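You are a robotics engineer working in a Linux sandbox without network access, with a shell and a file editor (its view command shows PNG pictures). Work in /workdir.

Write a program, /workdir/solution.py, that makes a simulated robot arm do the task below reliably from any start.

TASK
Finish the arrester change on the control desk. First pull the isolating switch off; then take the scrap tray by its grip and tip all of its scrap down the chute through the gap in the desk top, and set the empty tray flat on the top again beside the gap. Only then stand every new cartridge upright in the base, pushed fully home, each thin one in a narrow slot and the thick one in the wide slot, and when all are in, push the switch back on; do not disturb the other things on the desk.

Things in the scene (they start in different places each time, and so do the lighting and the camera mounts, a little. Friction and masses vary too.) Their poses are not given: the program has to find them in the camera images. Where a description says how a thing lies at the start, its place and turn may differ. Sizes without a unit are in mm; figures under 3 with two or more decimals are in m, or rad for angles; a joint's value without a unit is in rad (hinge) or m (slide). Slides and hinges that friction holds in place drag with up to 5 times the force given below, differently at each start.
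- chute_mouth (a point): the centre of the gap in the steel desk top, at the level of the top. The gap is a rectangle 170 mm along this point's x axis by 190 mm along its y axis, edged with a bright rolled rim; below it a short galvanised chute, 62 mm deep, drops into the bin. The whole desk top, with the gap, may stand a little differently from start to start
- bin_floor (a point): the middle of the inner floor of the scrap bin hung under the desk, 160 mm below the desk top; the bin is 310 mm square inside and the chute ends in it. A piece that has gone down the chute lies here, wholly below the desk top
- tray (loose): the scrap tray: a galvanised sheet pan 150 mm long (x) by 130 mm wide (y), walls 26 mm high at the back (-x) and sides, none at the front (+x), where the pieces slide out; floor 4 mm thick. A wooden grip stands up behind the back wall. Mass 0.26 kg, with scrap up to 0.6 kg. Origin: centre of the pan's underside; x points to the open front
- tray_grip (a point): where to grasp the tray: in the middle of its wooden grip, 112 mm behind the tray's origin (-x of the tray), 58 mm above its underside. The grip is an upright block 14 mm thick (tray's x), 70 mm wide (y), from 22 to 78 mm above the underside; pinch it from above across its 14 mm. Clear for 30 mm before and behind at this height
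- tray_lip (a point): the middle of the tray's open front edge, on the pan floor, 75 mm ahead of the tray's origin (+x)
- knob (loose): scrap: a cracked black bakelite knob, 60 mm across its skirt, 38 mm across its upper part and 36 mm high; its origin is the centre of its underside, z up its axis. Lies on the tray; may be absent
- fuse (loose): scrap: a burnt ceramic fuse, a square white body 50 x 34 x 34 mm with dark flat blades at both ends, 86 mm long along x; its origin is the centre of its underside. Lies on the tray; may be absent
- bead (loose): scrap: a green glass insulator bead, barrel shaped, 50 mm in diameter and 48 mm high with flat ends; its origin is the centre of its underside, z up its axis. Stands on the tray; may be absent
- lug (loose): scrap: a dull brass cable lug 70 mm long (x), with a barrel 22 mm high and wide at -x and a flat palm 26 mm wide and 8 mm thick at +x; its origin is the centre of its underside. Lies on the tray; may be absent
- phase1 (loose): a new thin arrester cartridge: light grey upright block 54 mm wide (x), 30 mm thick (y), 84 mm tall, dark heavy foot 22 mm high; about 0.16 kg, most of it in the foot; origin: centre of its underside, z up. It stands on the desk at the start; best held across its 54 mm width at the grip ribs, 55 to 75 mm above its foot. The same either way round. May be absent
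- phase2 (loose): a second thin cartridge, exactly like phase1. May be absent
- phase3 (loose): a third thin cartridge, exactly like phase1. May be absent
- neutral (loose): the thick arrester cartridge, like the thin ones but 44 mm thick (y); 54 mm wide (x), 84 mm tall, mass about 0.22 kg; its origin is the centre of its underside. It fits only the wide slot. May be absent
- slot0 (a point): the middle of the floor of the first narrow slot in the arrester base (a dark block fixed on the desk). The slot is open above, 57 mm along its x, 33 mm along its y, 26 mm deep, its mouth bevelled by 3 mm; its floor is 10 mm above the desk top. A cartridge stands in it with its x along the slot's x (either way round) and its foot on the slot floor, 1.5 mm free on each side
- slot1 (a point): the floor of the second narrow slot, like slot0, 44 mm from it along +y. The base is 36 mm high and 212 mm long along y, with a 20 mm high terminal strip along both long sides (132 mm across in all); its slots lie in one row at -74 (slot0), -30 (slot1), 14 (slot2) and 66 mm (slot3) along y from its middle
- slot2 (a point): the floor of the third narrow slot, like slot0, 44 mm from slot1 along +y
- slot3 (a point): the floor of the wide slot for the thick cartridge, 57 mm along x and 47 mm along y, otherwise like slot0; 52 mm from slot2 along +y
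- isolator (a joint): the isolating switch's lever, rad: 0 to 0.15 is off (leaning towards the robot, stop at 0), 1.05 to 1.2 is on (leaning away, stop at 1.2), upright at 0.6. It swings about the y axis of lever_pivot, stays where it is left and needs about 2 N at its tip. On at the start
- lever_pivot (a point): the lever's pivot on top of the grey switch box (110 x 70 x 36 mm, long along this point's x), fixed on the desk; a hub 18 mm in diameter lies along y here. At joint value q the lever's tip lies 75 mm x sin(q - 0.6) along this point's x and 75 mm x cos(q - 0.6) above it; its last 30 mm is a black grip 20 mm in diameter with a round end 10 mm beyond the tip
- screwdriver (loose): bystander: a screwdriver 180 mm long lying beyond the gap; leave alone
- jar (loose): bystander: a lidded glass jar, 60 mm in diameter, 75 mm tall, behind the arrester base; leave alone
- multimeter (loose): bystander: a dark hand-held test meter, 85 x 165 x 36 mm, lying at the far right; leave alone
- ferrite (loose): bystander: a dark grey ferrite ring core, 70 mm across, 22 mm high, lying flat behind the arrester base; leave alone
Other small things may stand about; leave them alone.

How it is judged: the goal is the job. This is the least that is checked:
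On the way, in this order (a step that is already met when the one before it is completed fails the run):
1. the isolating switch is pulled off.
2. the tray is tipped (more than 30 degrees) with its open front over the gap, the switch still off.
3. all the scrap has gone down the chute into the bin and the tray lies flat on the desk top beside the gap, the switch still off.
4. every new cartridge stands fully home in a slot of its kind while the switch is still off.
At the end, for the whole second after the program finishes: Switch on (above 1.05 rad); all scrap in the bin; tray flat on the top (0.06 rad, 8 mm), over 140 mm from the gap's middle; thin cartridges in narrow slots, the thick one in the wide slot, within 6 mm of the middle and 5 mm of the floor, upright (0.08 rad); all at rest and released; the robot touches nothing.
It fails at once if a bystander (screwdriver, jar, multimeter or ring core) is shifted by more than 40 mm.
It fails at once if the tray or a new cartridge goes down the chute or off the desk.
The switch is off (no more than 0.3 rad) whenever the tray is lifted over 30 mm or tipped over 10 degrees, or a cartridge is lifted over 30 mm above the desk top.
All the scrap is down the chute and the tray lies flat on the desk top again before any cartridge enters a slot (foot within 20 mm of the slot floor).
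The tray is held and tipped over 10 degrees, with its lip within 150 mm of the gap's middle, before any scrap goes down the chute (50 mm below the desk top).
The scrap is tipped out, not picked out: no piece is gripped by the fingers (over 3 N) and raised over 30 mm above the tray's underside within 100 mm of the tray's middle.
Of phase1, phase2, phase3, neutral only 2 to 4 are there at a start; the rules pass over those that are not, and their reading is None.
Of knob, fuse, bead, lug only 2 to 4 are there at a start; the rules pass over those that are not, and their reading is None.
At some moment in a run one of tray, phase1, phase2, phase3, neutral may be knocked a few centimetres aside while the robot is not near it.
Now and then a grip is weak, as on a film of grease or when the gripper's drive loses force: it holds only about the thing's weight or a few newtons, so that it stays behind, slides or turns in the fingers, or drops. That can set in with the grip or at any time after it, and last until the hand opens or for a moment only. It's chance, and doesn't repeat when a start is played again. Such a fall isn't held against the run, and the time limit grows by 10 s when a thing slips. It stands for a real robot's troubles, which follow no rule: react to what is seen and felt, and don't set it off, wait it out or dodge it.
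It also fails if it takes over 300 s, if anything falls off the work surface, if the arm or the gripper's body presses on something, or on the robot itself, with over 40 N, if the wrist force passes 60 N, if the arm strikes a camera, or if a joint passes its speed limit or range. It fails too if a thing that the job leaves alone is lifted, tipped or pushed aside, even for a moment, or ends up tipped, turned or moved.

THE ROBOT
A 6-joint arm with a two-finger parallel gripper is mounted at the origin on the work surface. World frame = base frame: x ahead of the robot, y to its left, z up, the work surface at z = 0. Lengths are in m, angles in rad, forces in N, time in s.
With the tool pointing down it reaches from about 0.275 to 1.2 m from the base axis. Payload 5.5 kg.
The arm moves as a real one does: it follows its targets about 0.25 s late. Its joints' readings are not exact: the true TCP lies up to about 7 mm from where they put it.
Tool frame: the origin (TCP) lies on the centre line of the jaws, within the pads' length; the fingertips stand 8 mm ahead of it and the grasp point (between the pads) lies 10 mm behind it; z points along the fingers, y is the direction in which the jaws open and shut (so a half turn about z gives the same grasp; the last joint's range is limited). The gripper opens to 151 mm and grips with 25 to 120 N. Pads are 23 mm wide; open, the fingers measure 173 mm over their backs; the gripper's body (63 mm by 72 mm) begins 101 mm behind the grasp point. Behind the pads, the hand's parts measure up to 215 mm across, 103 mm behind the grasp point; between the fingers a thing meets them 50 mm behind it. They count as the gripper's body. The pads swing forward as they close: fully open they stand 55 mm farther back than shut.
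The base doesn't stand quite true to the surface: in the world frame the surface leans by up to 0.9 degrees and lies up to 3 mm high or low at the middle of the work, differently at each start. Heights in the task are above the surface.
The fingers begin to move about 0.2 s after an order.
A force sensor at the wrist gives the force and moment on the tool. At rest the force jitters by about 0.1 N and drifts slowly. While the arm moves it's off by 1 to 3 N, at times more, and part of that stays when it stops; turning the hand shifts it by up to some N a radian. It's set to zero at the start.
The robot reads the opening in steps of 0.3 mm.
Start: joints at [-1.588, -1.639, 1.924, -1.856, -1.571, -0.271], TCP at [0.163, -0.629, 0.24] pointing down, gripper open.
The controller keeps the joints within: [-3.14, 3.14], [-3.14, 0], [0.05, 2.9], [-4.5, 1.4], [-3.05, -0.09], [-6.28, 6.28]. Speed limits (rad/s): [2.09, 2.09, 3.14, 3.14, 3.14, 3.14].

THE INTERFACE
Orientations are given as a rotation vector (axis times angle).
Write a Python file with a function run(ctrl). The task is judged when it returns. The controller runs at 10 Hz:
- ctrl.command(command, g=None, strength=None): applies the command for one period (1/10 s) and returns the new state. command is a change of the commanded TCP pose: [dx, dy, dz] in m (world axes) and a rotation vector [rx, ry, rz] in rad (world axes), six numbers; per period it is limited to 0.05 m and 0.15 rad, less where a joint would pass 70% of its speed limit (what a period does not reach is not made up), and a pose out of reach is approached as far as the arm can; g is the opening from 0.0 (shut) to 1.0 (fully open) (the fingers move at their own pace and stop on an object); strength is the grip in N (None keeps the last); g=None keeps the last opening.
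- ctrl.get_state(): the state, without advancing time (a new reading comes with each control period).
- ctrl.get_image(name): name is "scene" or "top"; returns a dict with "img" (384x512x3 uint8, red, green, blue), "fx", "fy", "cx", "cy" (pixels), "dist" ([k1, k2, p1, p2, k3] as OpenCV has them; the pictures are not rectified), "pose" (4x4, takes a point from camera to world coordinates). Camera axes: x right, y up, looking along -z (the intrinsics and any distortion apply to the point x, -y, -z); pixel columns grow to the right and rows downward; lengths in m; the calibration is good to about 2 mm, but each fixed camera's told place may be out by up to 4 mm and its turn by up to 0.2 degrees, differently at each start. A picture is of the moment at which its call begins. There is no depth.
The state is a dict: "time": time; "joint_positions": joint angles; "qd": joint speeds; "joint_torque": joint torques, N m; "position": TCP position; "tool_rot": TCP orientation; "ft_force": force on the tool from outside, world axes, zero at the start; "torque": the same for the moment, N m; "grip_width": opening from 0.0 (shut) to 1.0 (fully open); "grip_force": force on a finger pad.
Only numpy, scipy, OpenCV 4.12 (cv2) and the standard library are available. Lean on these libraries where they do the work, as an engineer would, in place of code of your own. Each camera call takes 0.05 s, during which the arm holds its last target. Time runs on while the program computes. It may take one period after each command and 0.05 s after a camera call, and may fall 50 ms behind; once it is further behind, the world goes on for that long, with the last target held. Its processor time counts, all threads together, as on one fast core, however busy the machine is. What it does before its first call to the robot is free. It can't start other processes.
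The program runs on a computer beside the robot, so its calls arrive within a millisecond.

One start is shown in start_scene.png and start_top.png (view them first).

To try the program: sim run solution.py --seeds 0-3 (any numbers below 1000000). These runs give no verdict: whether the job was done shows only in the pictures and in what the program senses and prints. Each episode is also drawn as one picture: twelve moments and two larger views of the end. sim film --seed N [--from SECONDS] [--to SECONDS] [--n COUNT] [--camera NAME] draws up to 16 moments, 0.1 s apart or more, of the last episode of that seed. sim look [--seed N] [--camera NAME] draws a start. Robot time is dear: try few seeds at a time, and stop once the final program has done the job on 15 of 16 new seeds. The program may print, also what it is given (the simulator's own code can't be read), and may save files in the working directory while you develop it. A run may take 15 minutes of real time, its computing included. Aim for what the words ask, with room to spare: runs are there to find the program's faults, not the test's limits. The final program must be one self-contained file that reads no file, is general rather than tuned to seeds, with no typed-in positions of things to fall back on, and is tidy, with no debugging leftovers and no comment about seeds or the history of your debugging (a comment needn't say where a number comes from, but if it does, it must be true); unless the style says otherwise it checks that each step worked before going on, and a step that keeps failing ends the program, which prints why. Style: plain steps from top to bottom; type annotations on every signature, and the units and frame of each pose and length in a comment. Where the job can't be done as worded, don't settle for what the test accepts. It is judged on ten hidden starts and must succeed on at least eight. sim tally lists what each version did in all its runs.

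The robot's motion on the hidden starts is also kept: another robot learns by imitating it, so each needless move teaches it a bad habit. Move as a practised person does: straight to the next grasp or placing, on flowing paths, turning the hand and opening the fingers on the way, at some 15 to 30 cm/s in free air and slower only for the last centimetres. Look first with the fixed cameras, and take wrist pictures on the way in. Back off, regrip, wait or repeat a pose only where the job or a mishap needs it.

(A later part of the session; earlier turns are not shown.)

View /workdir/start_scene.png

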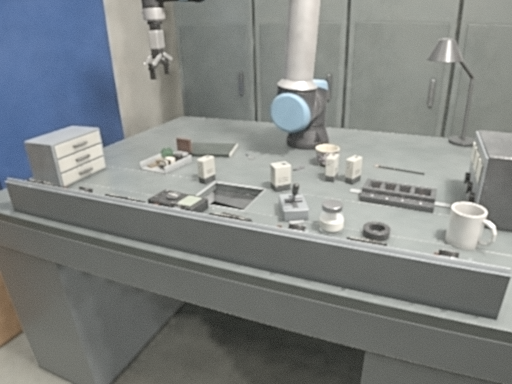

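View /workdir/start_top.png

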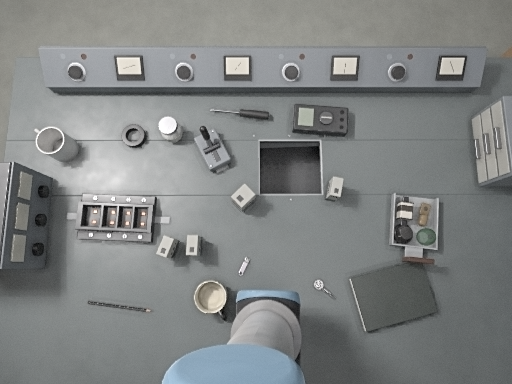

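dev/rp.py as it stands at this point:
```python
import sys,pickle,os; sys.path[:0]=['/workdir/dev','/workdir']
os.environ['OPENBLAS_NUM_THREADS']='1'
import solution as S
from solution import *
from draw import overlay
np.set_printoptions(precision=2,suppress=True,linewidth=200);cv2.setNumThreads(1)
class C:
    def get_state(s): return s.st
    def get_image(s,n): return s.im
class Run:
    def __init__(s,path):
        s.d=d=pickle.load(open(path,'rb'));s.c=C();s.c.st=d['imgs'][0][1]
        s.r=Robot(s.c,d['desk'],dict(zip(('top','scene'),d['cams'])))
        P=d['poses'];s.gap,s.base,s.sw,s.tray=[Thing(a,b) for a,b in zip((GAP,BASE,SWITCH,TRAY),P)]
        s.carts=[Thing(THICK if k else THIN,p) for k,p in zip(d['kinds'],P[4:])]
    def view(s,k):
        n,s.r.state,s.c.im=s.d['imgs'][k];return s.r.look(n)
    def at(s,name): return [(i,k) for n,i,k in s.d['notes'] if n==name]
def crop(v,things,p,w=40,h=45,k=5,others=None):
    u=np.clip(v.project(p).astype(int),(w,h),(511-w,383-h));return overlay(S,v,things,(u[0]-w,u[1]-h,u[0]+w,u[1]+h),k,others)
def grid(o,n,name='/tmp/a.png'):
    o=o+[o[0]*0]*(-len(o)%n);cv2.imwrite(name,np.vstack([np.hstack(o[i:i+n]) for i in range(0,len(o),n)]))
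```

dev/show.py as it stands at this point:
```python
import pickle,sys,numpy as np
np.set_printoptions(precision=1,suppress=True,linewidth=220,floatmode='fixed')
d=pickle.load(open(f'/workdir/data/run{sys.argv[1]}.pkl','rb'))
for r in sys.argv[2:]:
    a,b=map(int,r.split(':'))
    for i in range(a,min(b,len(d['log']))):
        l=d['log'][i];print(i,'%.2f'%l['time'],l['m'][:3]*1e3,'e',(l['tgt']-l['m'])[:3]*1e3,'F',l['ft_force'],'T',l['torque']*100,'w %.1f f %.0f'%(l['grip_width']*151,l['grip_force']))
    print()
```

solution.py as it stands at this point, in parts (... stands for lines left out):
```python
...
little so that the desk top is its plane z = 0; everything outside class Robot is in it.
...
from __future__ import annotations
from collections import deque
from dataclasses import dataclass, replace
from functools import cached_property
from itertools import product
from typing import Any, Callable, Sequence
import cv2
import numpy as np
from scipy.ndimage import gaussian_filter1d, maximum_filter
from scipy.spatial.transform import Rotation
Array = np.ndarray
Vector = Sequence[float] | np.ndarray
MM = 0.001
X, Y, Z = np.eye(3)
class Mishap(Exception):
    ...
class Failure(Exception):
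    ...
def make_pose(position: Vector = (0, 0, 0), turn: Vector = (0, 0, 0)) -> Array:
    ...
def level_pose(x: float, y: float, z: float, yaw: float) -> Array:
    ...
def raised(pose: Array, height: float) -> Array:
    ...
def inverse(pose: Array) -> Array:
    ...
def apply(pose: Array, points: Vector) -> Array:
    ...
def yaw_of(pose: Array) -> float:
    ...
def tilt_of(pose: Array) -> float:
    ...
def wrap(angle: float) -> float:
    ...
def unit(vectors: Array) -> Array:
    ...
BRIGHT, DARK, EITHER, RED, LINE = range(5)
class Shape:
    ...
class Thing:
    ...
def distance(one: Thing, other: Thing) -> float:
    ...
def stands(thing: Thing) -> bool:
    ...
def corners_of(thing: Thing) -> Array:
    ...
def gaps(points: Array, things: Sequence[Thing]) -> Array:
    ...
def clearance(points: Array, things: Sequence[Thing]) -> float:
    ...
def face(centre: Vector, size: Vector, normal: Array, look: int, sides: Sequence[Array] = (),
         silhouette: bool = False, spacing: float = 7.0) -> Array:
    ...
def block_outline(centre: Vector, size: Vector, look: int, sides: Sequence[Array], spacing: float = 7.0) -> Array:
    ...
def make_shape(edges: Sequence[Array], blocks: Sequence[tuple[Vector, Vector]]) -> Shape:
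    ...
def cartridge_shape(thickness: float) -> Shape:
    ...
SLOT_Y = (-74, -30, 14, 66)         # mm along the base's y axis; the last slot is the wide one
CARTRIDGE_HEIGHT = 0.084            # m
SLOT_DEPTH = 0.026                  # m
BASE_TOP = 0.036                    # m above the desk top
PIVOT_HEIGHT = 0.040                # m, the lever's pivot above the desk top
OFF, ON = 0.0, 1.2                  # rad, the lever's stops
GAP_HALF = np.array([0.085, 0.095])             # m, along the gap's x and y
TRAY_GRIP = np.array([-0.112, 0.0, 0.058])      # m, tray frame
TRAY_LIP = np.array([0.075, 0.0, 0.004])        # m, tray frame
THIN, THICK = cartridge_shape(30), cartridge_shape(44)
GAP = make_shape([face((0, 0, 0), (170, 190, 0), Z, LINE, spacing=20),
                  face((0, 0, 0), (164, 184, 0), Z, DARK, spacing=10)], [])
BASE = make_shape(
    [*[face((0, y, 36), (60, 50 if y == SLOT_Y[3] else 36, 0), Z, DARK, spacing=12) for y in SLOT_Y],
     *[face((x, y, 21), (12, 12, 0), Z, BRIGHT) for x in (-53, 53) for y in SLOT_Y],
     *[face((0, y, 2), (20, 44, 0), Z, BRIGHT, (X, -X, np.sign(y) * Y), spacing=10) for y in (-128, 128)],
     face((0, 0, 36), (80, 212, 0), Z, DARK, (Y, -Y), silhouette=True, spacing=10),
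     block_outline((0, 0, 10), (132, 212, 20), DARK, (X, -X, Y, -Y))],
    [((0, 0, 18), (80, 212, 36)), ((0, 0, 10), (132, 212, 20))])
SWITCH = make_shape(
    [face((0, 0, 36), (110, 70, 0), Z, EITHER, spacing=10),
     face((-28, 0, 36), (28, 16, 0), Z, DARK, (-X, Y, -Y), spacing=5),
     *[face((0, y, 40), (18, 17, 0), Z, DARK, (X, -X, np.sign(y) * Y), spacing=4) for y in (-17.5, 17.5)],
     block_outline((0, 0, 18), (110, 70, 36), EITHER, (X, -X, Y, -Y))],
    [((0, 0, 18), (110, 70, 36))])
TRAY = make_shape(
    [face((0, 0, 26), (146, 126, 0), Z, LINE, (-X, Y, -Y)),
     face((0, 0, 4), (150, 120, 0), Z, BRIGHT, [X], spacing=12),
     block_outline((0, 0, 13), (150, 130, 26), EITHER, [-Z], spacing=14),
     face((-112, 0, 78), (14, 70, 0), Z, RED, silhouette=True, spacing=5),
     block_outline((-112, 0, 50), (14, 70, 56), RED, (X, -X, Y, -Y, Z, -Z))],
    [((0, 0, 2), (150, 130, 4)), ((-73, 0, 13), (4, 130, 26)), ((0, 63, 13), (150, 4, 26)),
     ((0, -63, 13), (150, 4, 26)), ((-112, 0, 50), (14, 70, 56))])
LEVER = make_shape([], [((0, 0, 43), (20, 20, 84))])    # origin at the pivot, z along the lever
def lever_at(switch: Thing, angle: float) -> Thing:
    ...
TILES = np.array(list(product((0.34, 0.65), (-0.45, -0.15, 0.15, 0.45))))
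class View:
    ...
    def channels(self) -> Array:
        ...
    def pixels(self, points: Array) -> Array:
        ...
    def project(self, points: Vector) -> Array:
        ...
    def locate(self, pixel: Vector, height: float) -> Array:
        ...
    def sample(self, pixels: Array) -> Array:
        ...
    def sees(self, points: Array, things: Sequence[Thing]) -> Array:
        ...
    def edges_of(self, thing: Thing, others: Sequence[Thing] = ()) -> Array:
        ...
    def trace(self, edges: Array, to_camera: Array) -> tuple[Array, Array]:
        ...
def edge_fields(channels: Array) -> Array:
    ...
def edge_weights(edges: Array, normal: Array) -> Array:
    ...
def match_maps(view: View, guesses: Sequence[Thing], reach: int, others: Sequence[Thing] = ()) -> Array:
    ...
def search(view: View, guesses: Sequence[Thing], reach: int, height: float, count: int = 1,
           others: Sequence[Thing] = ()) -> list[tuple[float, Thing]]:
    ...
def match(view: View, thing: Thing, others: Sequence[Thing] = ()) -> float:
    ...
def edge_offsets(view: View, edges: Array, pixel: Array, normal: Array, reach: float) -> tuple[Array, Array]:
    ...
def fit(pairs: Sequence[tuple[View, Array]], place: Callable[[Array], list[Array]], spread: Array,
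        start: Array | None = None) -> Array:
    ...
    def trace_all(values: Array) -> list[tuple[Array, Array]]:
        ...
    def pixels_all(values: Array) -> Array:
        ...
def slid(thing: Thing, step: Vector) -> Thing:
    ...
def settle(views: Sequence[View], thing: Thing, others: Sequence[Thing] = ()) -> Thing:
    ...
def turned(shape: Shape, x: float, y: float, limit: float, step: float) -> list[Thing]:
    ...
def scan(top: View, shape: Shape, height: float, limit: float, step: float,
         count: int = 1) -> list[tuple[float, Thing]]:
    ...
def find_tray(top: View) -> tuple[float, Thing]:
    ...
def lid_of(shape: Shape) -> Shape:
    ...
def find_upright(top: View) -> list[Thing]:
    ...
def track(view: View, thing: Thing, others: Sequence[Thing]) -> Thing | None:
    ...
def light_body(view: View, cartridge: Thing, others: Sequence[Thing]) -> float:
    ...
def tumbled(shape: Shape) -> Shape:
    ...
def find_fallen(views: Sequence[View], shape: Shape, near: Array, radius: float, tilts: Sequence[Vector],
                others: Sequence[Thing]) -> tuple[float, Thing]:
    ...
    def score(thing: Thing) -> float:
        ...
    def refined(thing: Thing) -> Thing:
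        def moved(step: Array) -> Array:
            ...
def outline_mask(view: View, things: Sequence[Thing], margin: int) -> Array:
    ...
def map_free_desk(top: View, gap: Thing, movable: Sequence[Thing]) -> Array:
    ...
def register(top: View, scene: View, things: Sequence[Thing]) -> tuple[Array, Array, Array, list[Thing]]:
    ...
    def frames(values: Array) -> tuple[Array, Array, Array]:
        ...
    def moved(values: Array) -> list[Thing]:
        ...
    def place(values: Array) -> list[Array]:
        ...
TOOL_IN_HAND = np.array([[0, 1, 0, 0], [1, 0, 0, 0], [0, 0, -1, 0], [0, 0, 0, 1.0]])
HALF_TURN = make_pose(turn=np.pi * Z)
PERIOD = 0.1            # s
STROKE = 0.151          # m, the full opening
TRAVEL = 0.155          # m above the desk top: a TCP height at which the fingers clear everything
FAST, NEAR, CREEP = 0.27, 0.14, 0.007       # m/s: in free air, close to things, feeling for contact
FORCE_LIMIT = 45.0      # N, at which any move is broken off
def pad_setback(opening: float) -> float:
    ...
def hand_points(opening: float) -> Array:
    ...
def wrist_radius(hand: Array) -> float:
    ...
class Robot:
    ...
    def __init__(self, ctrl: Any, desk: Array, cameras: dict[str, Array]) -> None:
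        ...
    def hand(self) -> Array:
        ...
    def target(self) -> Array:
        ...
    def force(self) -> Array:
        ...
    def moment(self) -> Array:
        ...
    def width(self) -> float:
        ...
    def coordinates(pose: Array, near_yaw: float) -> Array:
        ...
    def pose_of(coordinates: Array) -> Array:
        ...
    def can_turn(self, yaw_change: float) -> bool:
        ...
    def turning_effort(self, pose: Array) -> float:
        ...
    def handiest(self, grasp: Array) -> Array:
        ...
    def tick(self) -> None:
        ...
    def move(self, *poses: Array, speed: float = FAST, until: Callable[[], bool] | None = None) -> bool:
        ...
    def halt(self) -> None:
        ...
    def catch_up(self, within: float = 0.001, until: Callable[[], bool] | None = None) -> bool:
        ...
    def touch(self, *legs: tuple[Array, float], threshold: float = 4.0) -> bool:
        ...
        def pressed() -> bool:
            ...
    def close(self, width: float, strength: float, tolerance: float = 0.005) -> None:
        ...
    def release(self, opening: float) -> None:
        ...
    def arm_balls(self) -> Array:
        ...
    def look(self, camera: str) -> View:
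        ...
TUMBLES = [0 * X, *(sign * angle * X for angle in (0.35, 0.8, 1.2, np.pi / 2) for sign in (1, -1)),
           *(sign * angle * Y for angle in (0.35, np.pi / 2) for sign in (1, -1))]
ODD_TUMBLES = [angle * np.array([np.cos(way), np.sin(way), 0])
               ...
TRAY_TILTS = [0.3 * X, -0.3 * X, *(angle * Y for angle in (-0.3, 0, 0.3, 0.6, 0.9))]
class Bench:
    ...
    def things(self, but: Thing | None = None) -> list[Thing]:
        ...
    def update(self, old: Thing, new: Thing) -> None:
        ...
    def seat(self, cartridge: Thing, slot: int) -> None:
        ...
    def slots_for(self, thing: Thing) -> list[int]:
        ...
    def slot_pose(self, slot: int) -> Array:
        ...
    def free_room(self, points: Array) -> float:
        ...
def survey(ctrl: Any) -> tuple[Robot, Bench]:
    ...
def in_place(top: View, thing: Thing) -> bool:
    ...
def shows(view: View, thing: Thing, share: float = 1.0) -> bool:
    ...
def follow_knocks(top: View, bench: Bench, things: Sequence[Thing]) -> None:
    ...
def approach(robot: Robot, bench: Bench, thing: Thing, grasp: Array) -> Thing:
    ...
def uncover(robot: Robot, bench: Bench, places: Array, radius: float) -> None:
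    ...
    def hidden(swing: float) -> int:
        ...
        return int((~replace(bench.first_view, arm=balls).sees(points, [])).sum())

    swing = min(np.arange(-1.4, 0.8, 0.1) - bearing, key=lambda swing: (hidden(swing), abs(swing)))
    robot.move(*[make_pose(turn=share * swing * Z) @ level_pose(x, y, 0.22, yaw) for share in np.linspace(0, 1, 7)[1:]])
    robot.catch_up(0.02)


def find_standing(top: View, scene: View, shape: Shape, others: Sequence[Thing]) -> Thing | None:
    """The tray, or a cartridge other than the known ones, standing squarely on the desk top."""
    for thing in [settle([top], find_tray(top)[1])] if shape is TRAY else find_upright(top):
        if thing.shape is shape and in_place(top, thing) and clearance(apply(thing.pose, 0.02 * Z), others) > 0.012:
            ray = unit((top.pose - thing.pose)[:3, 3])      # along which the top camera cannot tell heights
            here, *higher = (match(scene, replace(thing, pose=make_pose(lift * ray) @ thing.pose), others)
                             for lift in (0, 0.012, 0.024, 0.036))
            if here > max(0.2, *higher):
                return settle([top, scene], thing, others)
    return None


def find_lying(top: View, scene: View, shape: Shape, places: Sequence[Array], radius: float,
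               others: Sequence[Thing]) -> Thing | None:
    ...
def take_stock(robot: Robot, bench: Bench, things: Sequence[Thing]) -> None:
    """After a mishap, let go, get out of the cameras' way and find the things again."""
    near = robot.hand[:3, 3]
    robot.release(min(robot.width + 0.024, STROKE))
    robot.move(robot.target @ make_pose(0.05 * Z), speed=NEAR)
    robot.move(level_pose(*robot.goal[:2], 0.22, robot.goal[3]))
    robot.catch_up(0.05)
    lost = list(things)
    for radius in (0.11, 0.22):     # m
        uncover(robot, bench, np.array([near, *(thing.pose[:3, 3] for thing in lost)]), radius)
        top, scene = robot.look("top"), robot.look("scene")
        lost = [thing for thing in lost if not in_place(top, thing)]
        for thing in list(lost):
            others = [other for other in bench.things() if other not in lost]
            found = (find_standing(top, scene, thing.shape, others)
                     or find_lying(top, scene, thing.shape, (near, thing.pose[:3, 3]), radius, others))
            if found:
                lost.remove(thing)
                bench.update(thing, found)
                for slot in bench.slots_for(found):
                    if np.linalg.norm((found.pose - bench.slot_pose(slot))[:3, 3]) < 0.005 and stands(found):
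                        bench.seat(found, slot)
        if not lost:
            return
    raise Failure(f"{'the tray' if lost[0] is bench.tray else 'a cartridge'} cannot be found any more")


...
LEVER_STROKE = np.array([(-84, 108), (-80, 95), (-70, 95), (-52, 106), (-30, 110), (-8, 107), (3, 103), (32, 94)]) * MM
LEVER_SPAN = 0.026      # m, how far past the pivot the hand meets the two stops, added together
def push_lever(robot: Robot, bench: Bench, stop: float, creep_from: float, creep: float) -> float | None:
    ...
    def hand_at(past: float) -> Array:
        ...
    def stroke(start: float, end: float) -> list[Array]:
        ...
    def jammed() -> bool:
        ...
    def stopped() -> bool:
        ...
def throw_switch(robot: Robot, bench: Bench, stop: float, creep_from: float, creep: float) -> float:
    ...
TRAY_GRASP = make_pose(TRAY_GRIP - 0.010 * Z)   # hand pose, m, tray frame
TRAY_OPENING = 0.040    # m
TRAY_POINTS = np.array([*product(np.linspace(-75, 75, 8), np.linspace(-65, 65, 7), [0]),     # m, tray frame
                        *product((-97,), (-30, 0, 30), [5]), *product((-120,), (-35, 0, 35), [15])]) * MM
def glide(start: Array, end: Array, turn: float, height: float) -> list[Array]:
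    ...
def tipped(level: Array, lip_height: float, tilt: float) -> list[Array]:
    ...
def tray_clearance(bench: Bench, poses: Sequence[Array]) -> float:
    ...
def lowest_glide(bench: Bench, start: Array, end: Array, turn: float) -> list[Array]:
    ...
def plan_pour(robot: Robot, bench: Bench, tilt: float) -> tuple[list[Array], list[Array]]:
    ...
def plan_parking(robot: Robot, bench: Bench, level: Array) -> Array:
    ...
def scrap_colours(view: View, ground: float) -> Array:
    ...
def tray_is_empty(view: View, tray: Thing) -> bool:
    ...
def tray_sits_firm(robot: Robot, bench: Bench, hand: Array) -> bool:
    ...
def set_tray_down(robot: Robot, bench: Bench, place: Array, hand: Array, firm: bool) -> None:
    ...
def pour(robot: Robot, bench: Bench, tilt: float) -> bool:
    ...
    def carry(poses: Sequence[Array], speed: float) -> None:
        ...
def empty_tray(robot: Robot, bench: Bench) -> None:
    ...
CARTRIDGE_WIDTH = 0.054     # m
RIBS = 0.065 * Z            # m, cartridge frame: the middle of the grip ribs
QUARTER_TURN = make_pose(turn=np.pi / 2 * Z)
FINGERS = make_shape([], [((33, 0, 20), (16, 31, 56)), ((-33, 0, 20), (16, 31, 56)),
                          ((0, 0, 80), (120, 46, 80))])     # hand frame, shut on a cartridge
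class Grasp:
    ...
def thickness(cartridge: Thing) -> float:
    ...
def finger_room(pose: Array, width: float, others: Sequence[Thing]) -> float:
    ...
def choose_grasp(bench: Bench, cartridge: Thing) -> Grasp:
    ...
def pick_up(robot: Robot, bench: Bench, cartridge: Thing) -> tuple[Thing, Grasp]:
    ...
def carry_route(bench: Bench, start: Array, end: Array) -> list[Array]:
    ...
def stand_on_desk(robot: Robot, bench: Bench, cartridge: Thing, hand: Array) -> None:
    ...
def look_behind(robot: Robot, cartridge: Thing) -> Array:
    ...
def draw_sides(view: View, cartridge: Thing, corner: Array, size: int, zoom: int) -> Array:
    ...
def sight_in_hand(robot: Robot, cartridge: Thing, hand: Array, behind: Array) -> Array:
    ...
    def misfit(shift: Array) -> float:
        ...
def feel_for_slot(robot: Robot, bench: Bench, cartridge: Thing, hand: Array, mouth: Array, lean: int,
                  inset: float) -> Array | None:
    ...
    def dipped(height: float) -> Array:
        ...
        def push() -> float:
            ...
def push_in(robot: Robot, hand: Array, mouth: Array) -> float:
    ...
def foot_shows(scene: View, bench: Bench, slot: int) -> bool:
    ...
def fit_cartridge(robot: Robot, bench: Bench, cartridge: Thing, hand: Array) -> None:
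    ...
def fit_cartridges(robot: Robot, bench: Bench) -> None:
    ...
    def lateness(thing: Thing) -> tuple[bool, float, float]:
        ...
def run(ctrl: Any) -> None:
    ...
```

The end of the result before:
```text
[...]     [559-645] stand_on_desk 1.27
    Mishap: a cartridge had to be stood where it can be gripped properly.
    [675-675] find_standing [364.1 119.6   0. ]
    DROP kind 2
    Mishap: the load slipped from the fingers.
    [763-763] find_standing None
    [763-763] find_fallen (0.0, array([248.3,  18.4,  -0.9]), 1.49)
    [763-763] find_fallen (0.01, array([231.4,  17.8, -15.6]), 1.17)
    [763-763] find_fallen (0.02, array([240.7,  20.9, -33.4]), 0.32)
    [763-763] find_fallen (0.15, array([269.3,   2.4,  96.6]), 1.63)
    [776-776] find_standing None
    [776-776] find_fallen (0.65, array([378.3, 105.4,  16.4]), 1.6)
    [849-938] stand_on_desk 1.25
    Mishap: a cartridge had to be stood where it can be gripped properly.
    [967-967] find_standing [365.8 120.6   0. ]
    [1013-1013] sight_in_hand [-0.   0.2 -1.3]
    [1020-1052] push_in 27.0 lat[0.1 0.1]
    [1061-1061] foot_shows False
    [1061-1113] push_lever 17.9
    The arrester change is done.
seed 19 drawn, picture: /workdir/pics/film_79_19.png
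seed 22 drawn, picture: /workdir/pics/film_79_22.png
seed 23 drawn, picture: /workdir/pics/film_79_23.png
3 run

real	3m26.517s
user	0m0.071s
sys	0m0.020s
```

```bash
cd /workdir && cp data/run{19,22,23}.pkl data/drops/ && cat > dev/peaks.py <<'E'
import pickle,sys,numpy as np
for s in sys.argv[1:]:
    d=pickle.load(open(f'/workdir/data/run{s}.pkl','rb'));F=np.linalg.norm([l['ft_force'] for l in d['log']],axis=1)
    N=[(i,n) for n,i,k in d['notes'] if isinstance(i,int)]
    print(s,[(i,round(F[i]),max((x for x in N if x[0]<=i),key=lambda x:(x[0],N.index(x)))[1]) for i in range(len(F)) if F[i]>24 and F[i]==F[max(i-5,0):i+6].max()])
E
python3 dev/peaks.py 19 22 23; sim film --seed 19 --from 24 --to 42 --n 12 | tail -1
cat > dev/t20.py <<'E'
from rp import *
o=[]
for s,t in((19,383),(22,161),(23,763),(23,776)):
    R=Run(f'data/drops/run{s}.pkl');k=[k for i,k in R.at('find_standing') if i==t][0];top,sc=R.view(k-2),R.view(k-1)
    for c in find_upright(top):
        ray=unit((top.pose-c.pose)[:3,3]);print(s,c.pose[:3,3]*1e3,c.shape is THICK,in_place(top,c),np.array([match(sc,replace(c,pose=make_pose(l*ray)@c.pose),[R.base,R.sw]) for l in(0,.012,.024,.036)]))
    o.append(top.shot['img'][:,:,::-1])
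grid(o,2)
E
python3 dev/t20.py
```

View /tmp/a.png

```text
19 [(266, 36, 'approach'), (764, 36, 'take_stock'), (1149, 35, 'push_in'), (1204, 26, 'push_lever')]
22 []
23 [(645, 25, 'take_stock'), (938, 26, 'take_stock'), (1108, 29, 'push_lever')]
picture: /workdir/pics/part_1_19.png
19 [ 381.68 -222.87    0.  ] False True [ 0.42 -0.07  0.01 -0.04]
22 [407.68 121.36   0.  ] False True [ 0.61 -0.01 -0.06 -0.14]
22 [453.96 280.82   0.  ] False True [ 0.63 -0.09 -0.13  0.  ]
23 [434.67 377.56   0.  ] False True [0.09 0.53 0.13 0.01]
23 [444.71 472.87   0.  ] True True [ 0.16  0.6   0.07 -0.08]
23 [434.71 377.56   0.  ] False True [ 0.09  0.53  0.11 -0.01]
23 [444.69 472.89   0.  ] True True [ 0.16  0.59  0.08 -0.08]
```

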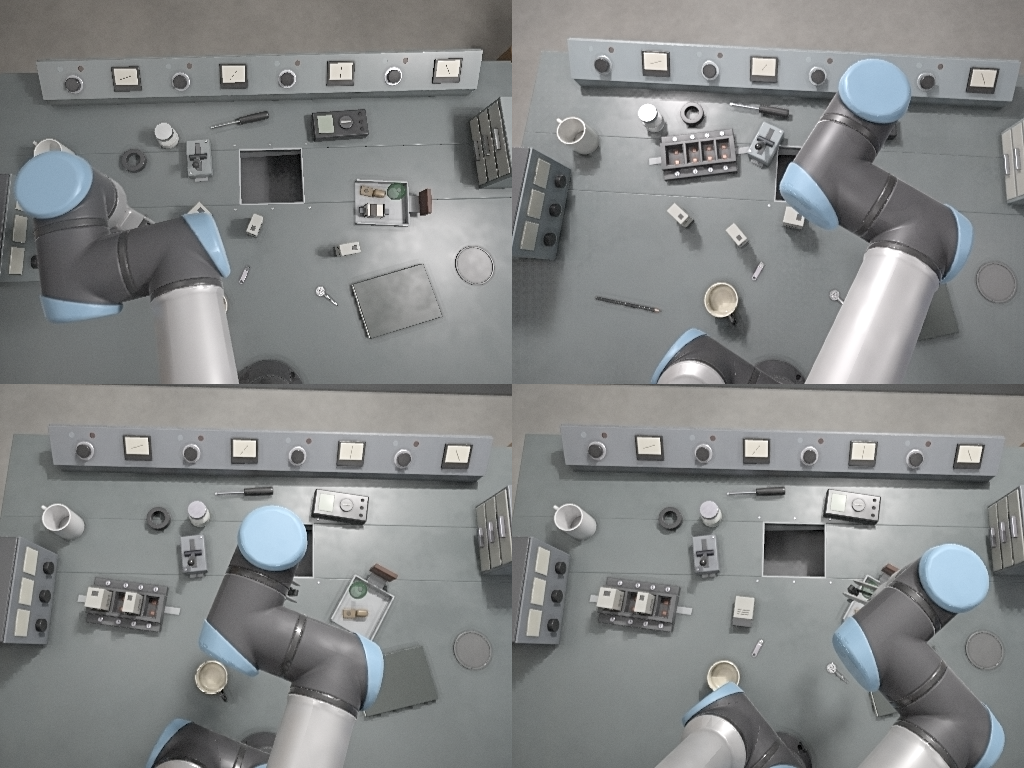

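View /workdir/pics/part_1_19.png

```bash
cd /workdir && python3 dev/show.py 19 255:272 1138:1153 | cut -c1-120;  python3 dev/show.py 22 526:537 | cut -c1-120
```

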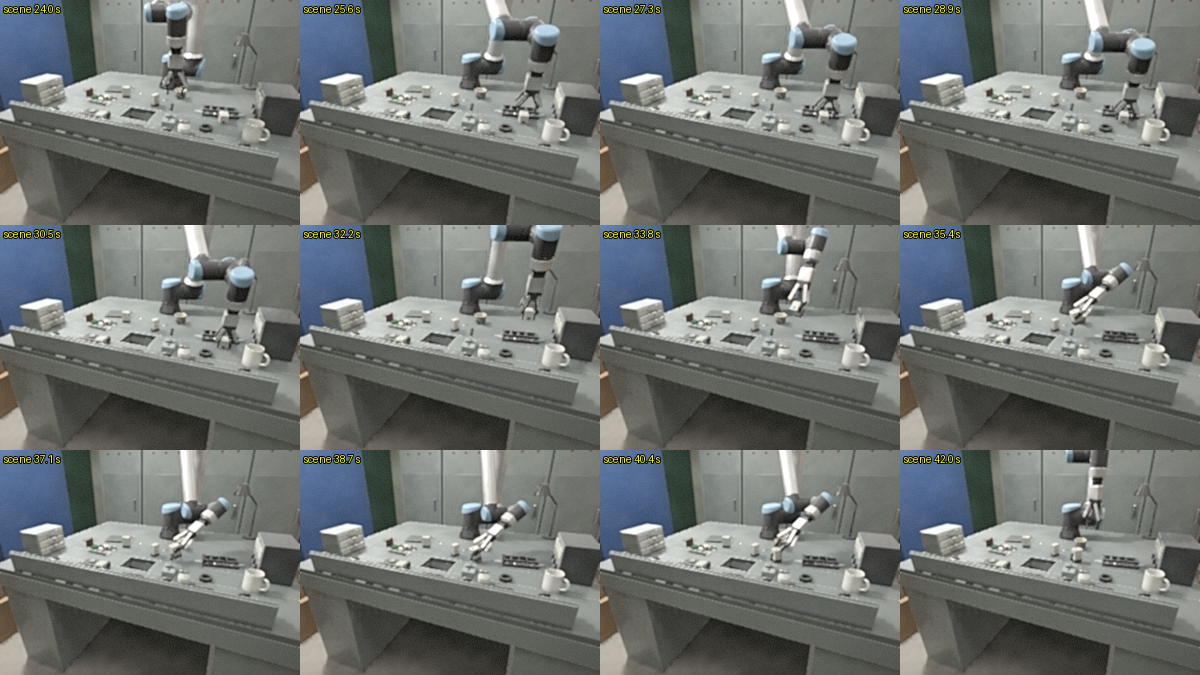

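```text
255 29.49 [540.4 469.6  22.9] e [-1.0 -0.1 -2.6] F [ 0.6  0.2 -0.2] T [  13.4 -110.4    0.3] w 70.1 f 0
256 29.59 [540.0 469.6  21.8] e [-1.0 -0.1 -2.7] F [ 0.4  0.3 -0.4] T [  13.4 -109.5   -0.4] w 70.1 f 0
257 29.69 [539.6 469.5  20.7] e [-1.0 -0.1 -2.6] F [ 0.8  0.4 -0.4] T [  12.6 -109.8    0.7] w 70.1 f 0
258 29.79 [539.2 469.5  19.6] e [-1.0 -0.1 -2.6] F [ 0.5 -0.2 -0.3] T [  12.9 -109.9    0.0] w 70.1 f 0
259 29.89 [538.8 469.5  18.5] e [-0.9 -0.1 -2.4] F [ 0.6 -0.0 -0.7] T [  13.2 -110.1   -0.2] w 70.1 f 0
260 29.99 [538.4 469.4  17.5] e [-0.7 -0.1 -1.9] F [ 0.2 -0.3 -0.4] T [  13.0 -110.1   -0.9] w 70.1 f 0
261 30.09 [538.2 469.4  16.6] e [-0.5 -0.0 -1.4] F [ 0.2 -0.5 -0.2] T [  13.4 -109.9   -1.8] w 70.1 f 0
262 30.19 [537.9 469.3  16.0] e [-0.3  0.0 -0.7] F [ 0.6 -0.0 -0.4] T [  12.9 -109.6   -1.5] w 70.1 f 0
263 30.29 [537.8 469.3  15.6] e [-0.1 -0.0 -0.4] F [ 0.5  0.3 -0.5] T [  12.5 -109.9   -0.4] w 70.1 f 0
264 30.39 [537.7 469.3  15.5] e [-0.0 -0.0 -0.2] F [ 0.3 -0.0 -0.4] T [  13.5 -109.8    0.0] w 70.1 f 0
265 30.49 [537.7 469.3  15.4] e [-0.0 -0.0 -0.1] F [ 0.4 -0.0 -0.5] T [  13.2 -110.0   -0.7] w 55.6 f 0
266 30.59 [538.7 467.2  16.2] e [-1.1  2.1 -0.9] F [ -3.0 -25.7  25.4] T [-1024.4   301.9   301.0] w 42.7 f 58
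267 30.69 [538.6 467.4  16.4] e [-1.0  2.0  2.7] F [  1.7 -25.1  20.8] T [-1016.1    80.4   317.1] w 42.7 f 58
268 30.79 [538.2 468.6  17.2] e [-0.6  0.8  9.3] F [ 0.6 -1.5 -1.2] T [ -31.5 -157.9   15.4] w 42.7 f 61
269 30.89 [538.0 469.2  20.4] e [-0.3  0.1 17.1] F [ 3.3  1.1 -3.7] T [  39.1 -277.6  -10.8] w 42.7 f 61
270 30.99 [537.9 469.3  26.9] e [-0.3  0.1 25.1] F [ 2.0  0.6 -4.0] T [  35.3 -251.4   -8.7] w 42.7 f 61
271 31.09 [537.8 469.3  36.5] e [-0.2  0.0 29.6] F [ 0.9  0.8 -4.1] T [  22.1 -173.6   -1.9] w 42.7 f 61

1138 124.80 [427.9 372.0  69.2] e [ 0.2  0.1 -3.0] F [ 0.0  0.6 -1.1] T [ 2.4 -2.4  0.1] w 53.1 f 62
1139 124.90 [428.0 372.0  67.8] e [ 0.1  0.1 -2.3] F [ 0.3  0.1 -1.6] T [ 0.8 -1.5 -0.1] w 53.1 f 62
1140 125.00 [428.0 372.0  66.7] e [ 0.2  0.1 -1.9] F [ 0.1  0.1 -2.2] T [ 0.9 -1.9 -1.1] w 53.1 f 62
1141 125.10 [428.0 372.0  65.8] e [ 0.1  0.1 -1.7] F [ 0.1  0.2 -1.6] T [ 0.9 -1.9  0.2] w 53.1 f 62
1142 125.20 [428.0 372.0  65.0] e [ 0.1  0.1 -1.6] F [ 0.5  0.4 -1.7] T [ 1.1 -1.1 -0.9] w 53.1 f 62
1143 125.30 [428.0 372.0  64.3] e [ 0.1  0.1 -1.6] F [ 0.1  0.2 -1.5] T [ 0.2 -1.2 -0.3] w 53.1 f 62
1144 125.40 [428.0 372.0  63.6] e [ 0.1  0.1 -1.6] F [ 0.0 -0.2 -1.6] T [ 1.1 -1.8 -0.3] w 53.1 f 62
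1145 125.50 [428.0 372.0  62.8] e [ 0.2  0.1 -1.5] F [ 0.2  0.1 -1.5] T [ 1.0 -1.7  0.3] w 53.1 f 62
1146 125.60 [428.0 372.0  62.1] e [ 0.1  0.1 -1.5] F [ 0.6  0.6 -1.7] T [ 1.5 -1.7 -0.5] w 53.1 f 62
1147 125.70 [428.0 372.0  61.5] e [ 0.1  0.1 -1.5] F [-0.2 -0.6  2.2] T [-29.0  27.0   1.4] w 53.1 f 63
1148 125.80 [428.3 372.1  61.2] e [-0.2 -0.1 -2.0] F [-6.7 -3.7 18.6] T [-153.4  334.0    7.8] w 53.1 f 63
1149 125.90 [428.4 372.2  61.1] e [-0.1 -0.1  0.1] F [-12.8  -7.0  32.0] T [-290.9  621.3   10.8] w 53.1 f 64
1150 126.00 [428.4 372.2  61.2] e [-0.1 -0.1  0.0] F [-9.4 -4.9 22.1] T [-215.0  467.9   10.8] w 53.1 f 64
1151 126.10 [428.2 372.1  60.9] e [0.1 0.0 0.4] F [ 0.2  0.4 -0.5] T [-1.3  0.2 -0.2] w 67.3 f 0
1152 126.25 [428.3 372.1  61.2] e [0.0 0.0 4.0] F [ 0.2  0.7 -0.7] T [ 0.2 -0.7 -0.2] w 76.0 f 0

526 60.27 [662.5 180.3  95.1] e [ 0.2 -0.1 -4.8] F [-0.2 -0.1 -1.2] T [ 0.6 -7.5  0.5] w 52.8 f 63
527 60.38 [662.5 180.2  92.8] e [ 0.2 -0.0 -3.2] F [ 0.2 -0.5 -1.1] T [ 0.6 -7.2  0.2] w 52.8 f 63
528 60.48 [662.5 180.2  91.2] e [ 0.2 -0.0 -2.4] F [ 0.3 -0.2 -0.8] T [ 1.7 -6.8  0.6] w 52.8 f 63
529 60.58 [662.5 180.2  90.1] e [ 0.1 -0.0 -1.9] F [ 0.2  0.1 -0.9] T [ 1.6 -7.6 -0.8] w 52.8 f 63
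530 60.67 [662.5 180.2  89.1] e [ 0.2 -0.0 -1.7] F [-0.1 -0.1 -1.1] T [ 0.7 -7.2 -0.1] w 52.8 f 63
531 60.77 [662.6 180.2  88.4] e [ 0.1  0.0 -1.6] F [-0.5  0.0 -1.0] T [ 0.8 -6.5 -0.5] w 52.8 f 63
532 60.88 [662.8 180.2  87.9] e [-0.1 -0.0 -1.9] F [-1.6  0.2  7.2] T [-2.7 59.6 -2.2] w 52.8 f 64
533 60.98 [663.2 180.2  87.8] e [-0.4 -0.0  1.0] F [-2.3 -0.1 11.0] T [-11.2  93.7  -2.3] w 52.8 f 64
534 61.08 [663.2 180.2  88.1] e [-0.4  0.0  2.6] F [ 0.1 -0.1  0.9] T [ -4.9 -23.5   0.4] w 52.8 f 63
535 61.17 [662.6 180.2  88.6] e [ 0.2 -0.2  4.2] F [-0.8  0.0 -1.2] T [ 4.0 -2.5 -0.8] w 52.8 f 63
536 61.27 [662.6 180.2  90.2] e [ 0.3 -0.6  5.0] F [-0.3 -0.0 -1.5] T [ 4.8 -3.9  0.4] w 52.8 f 63
```

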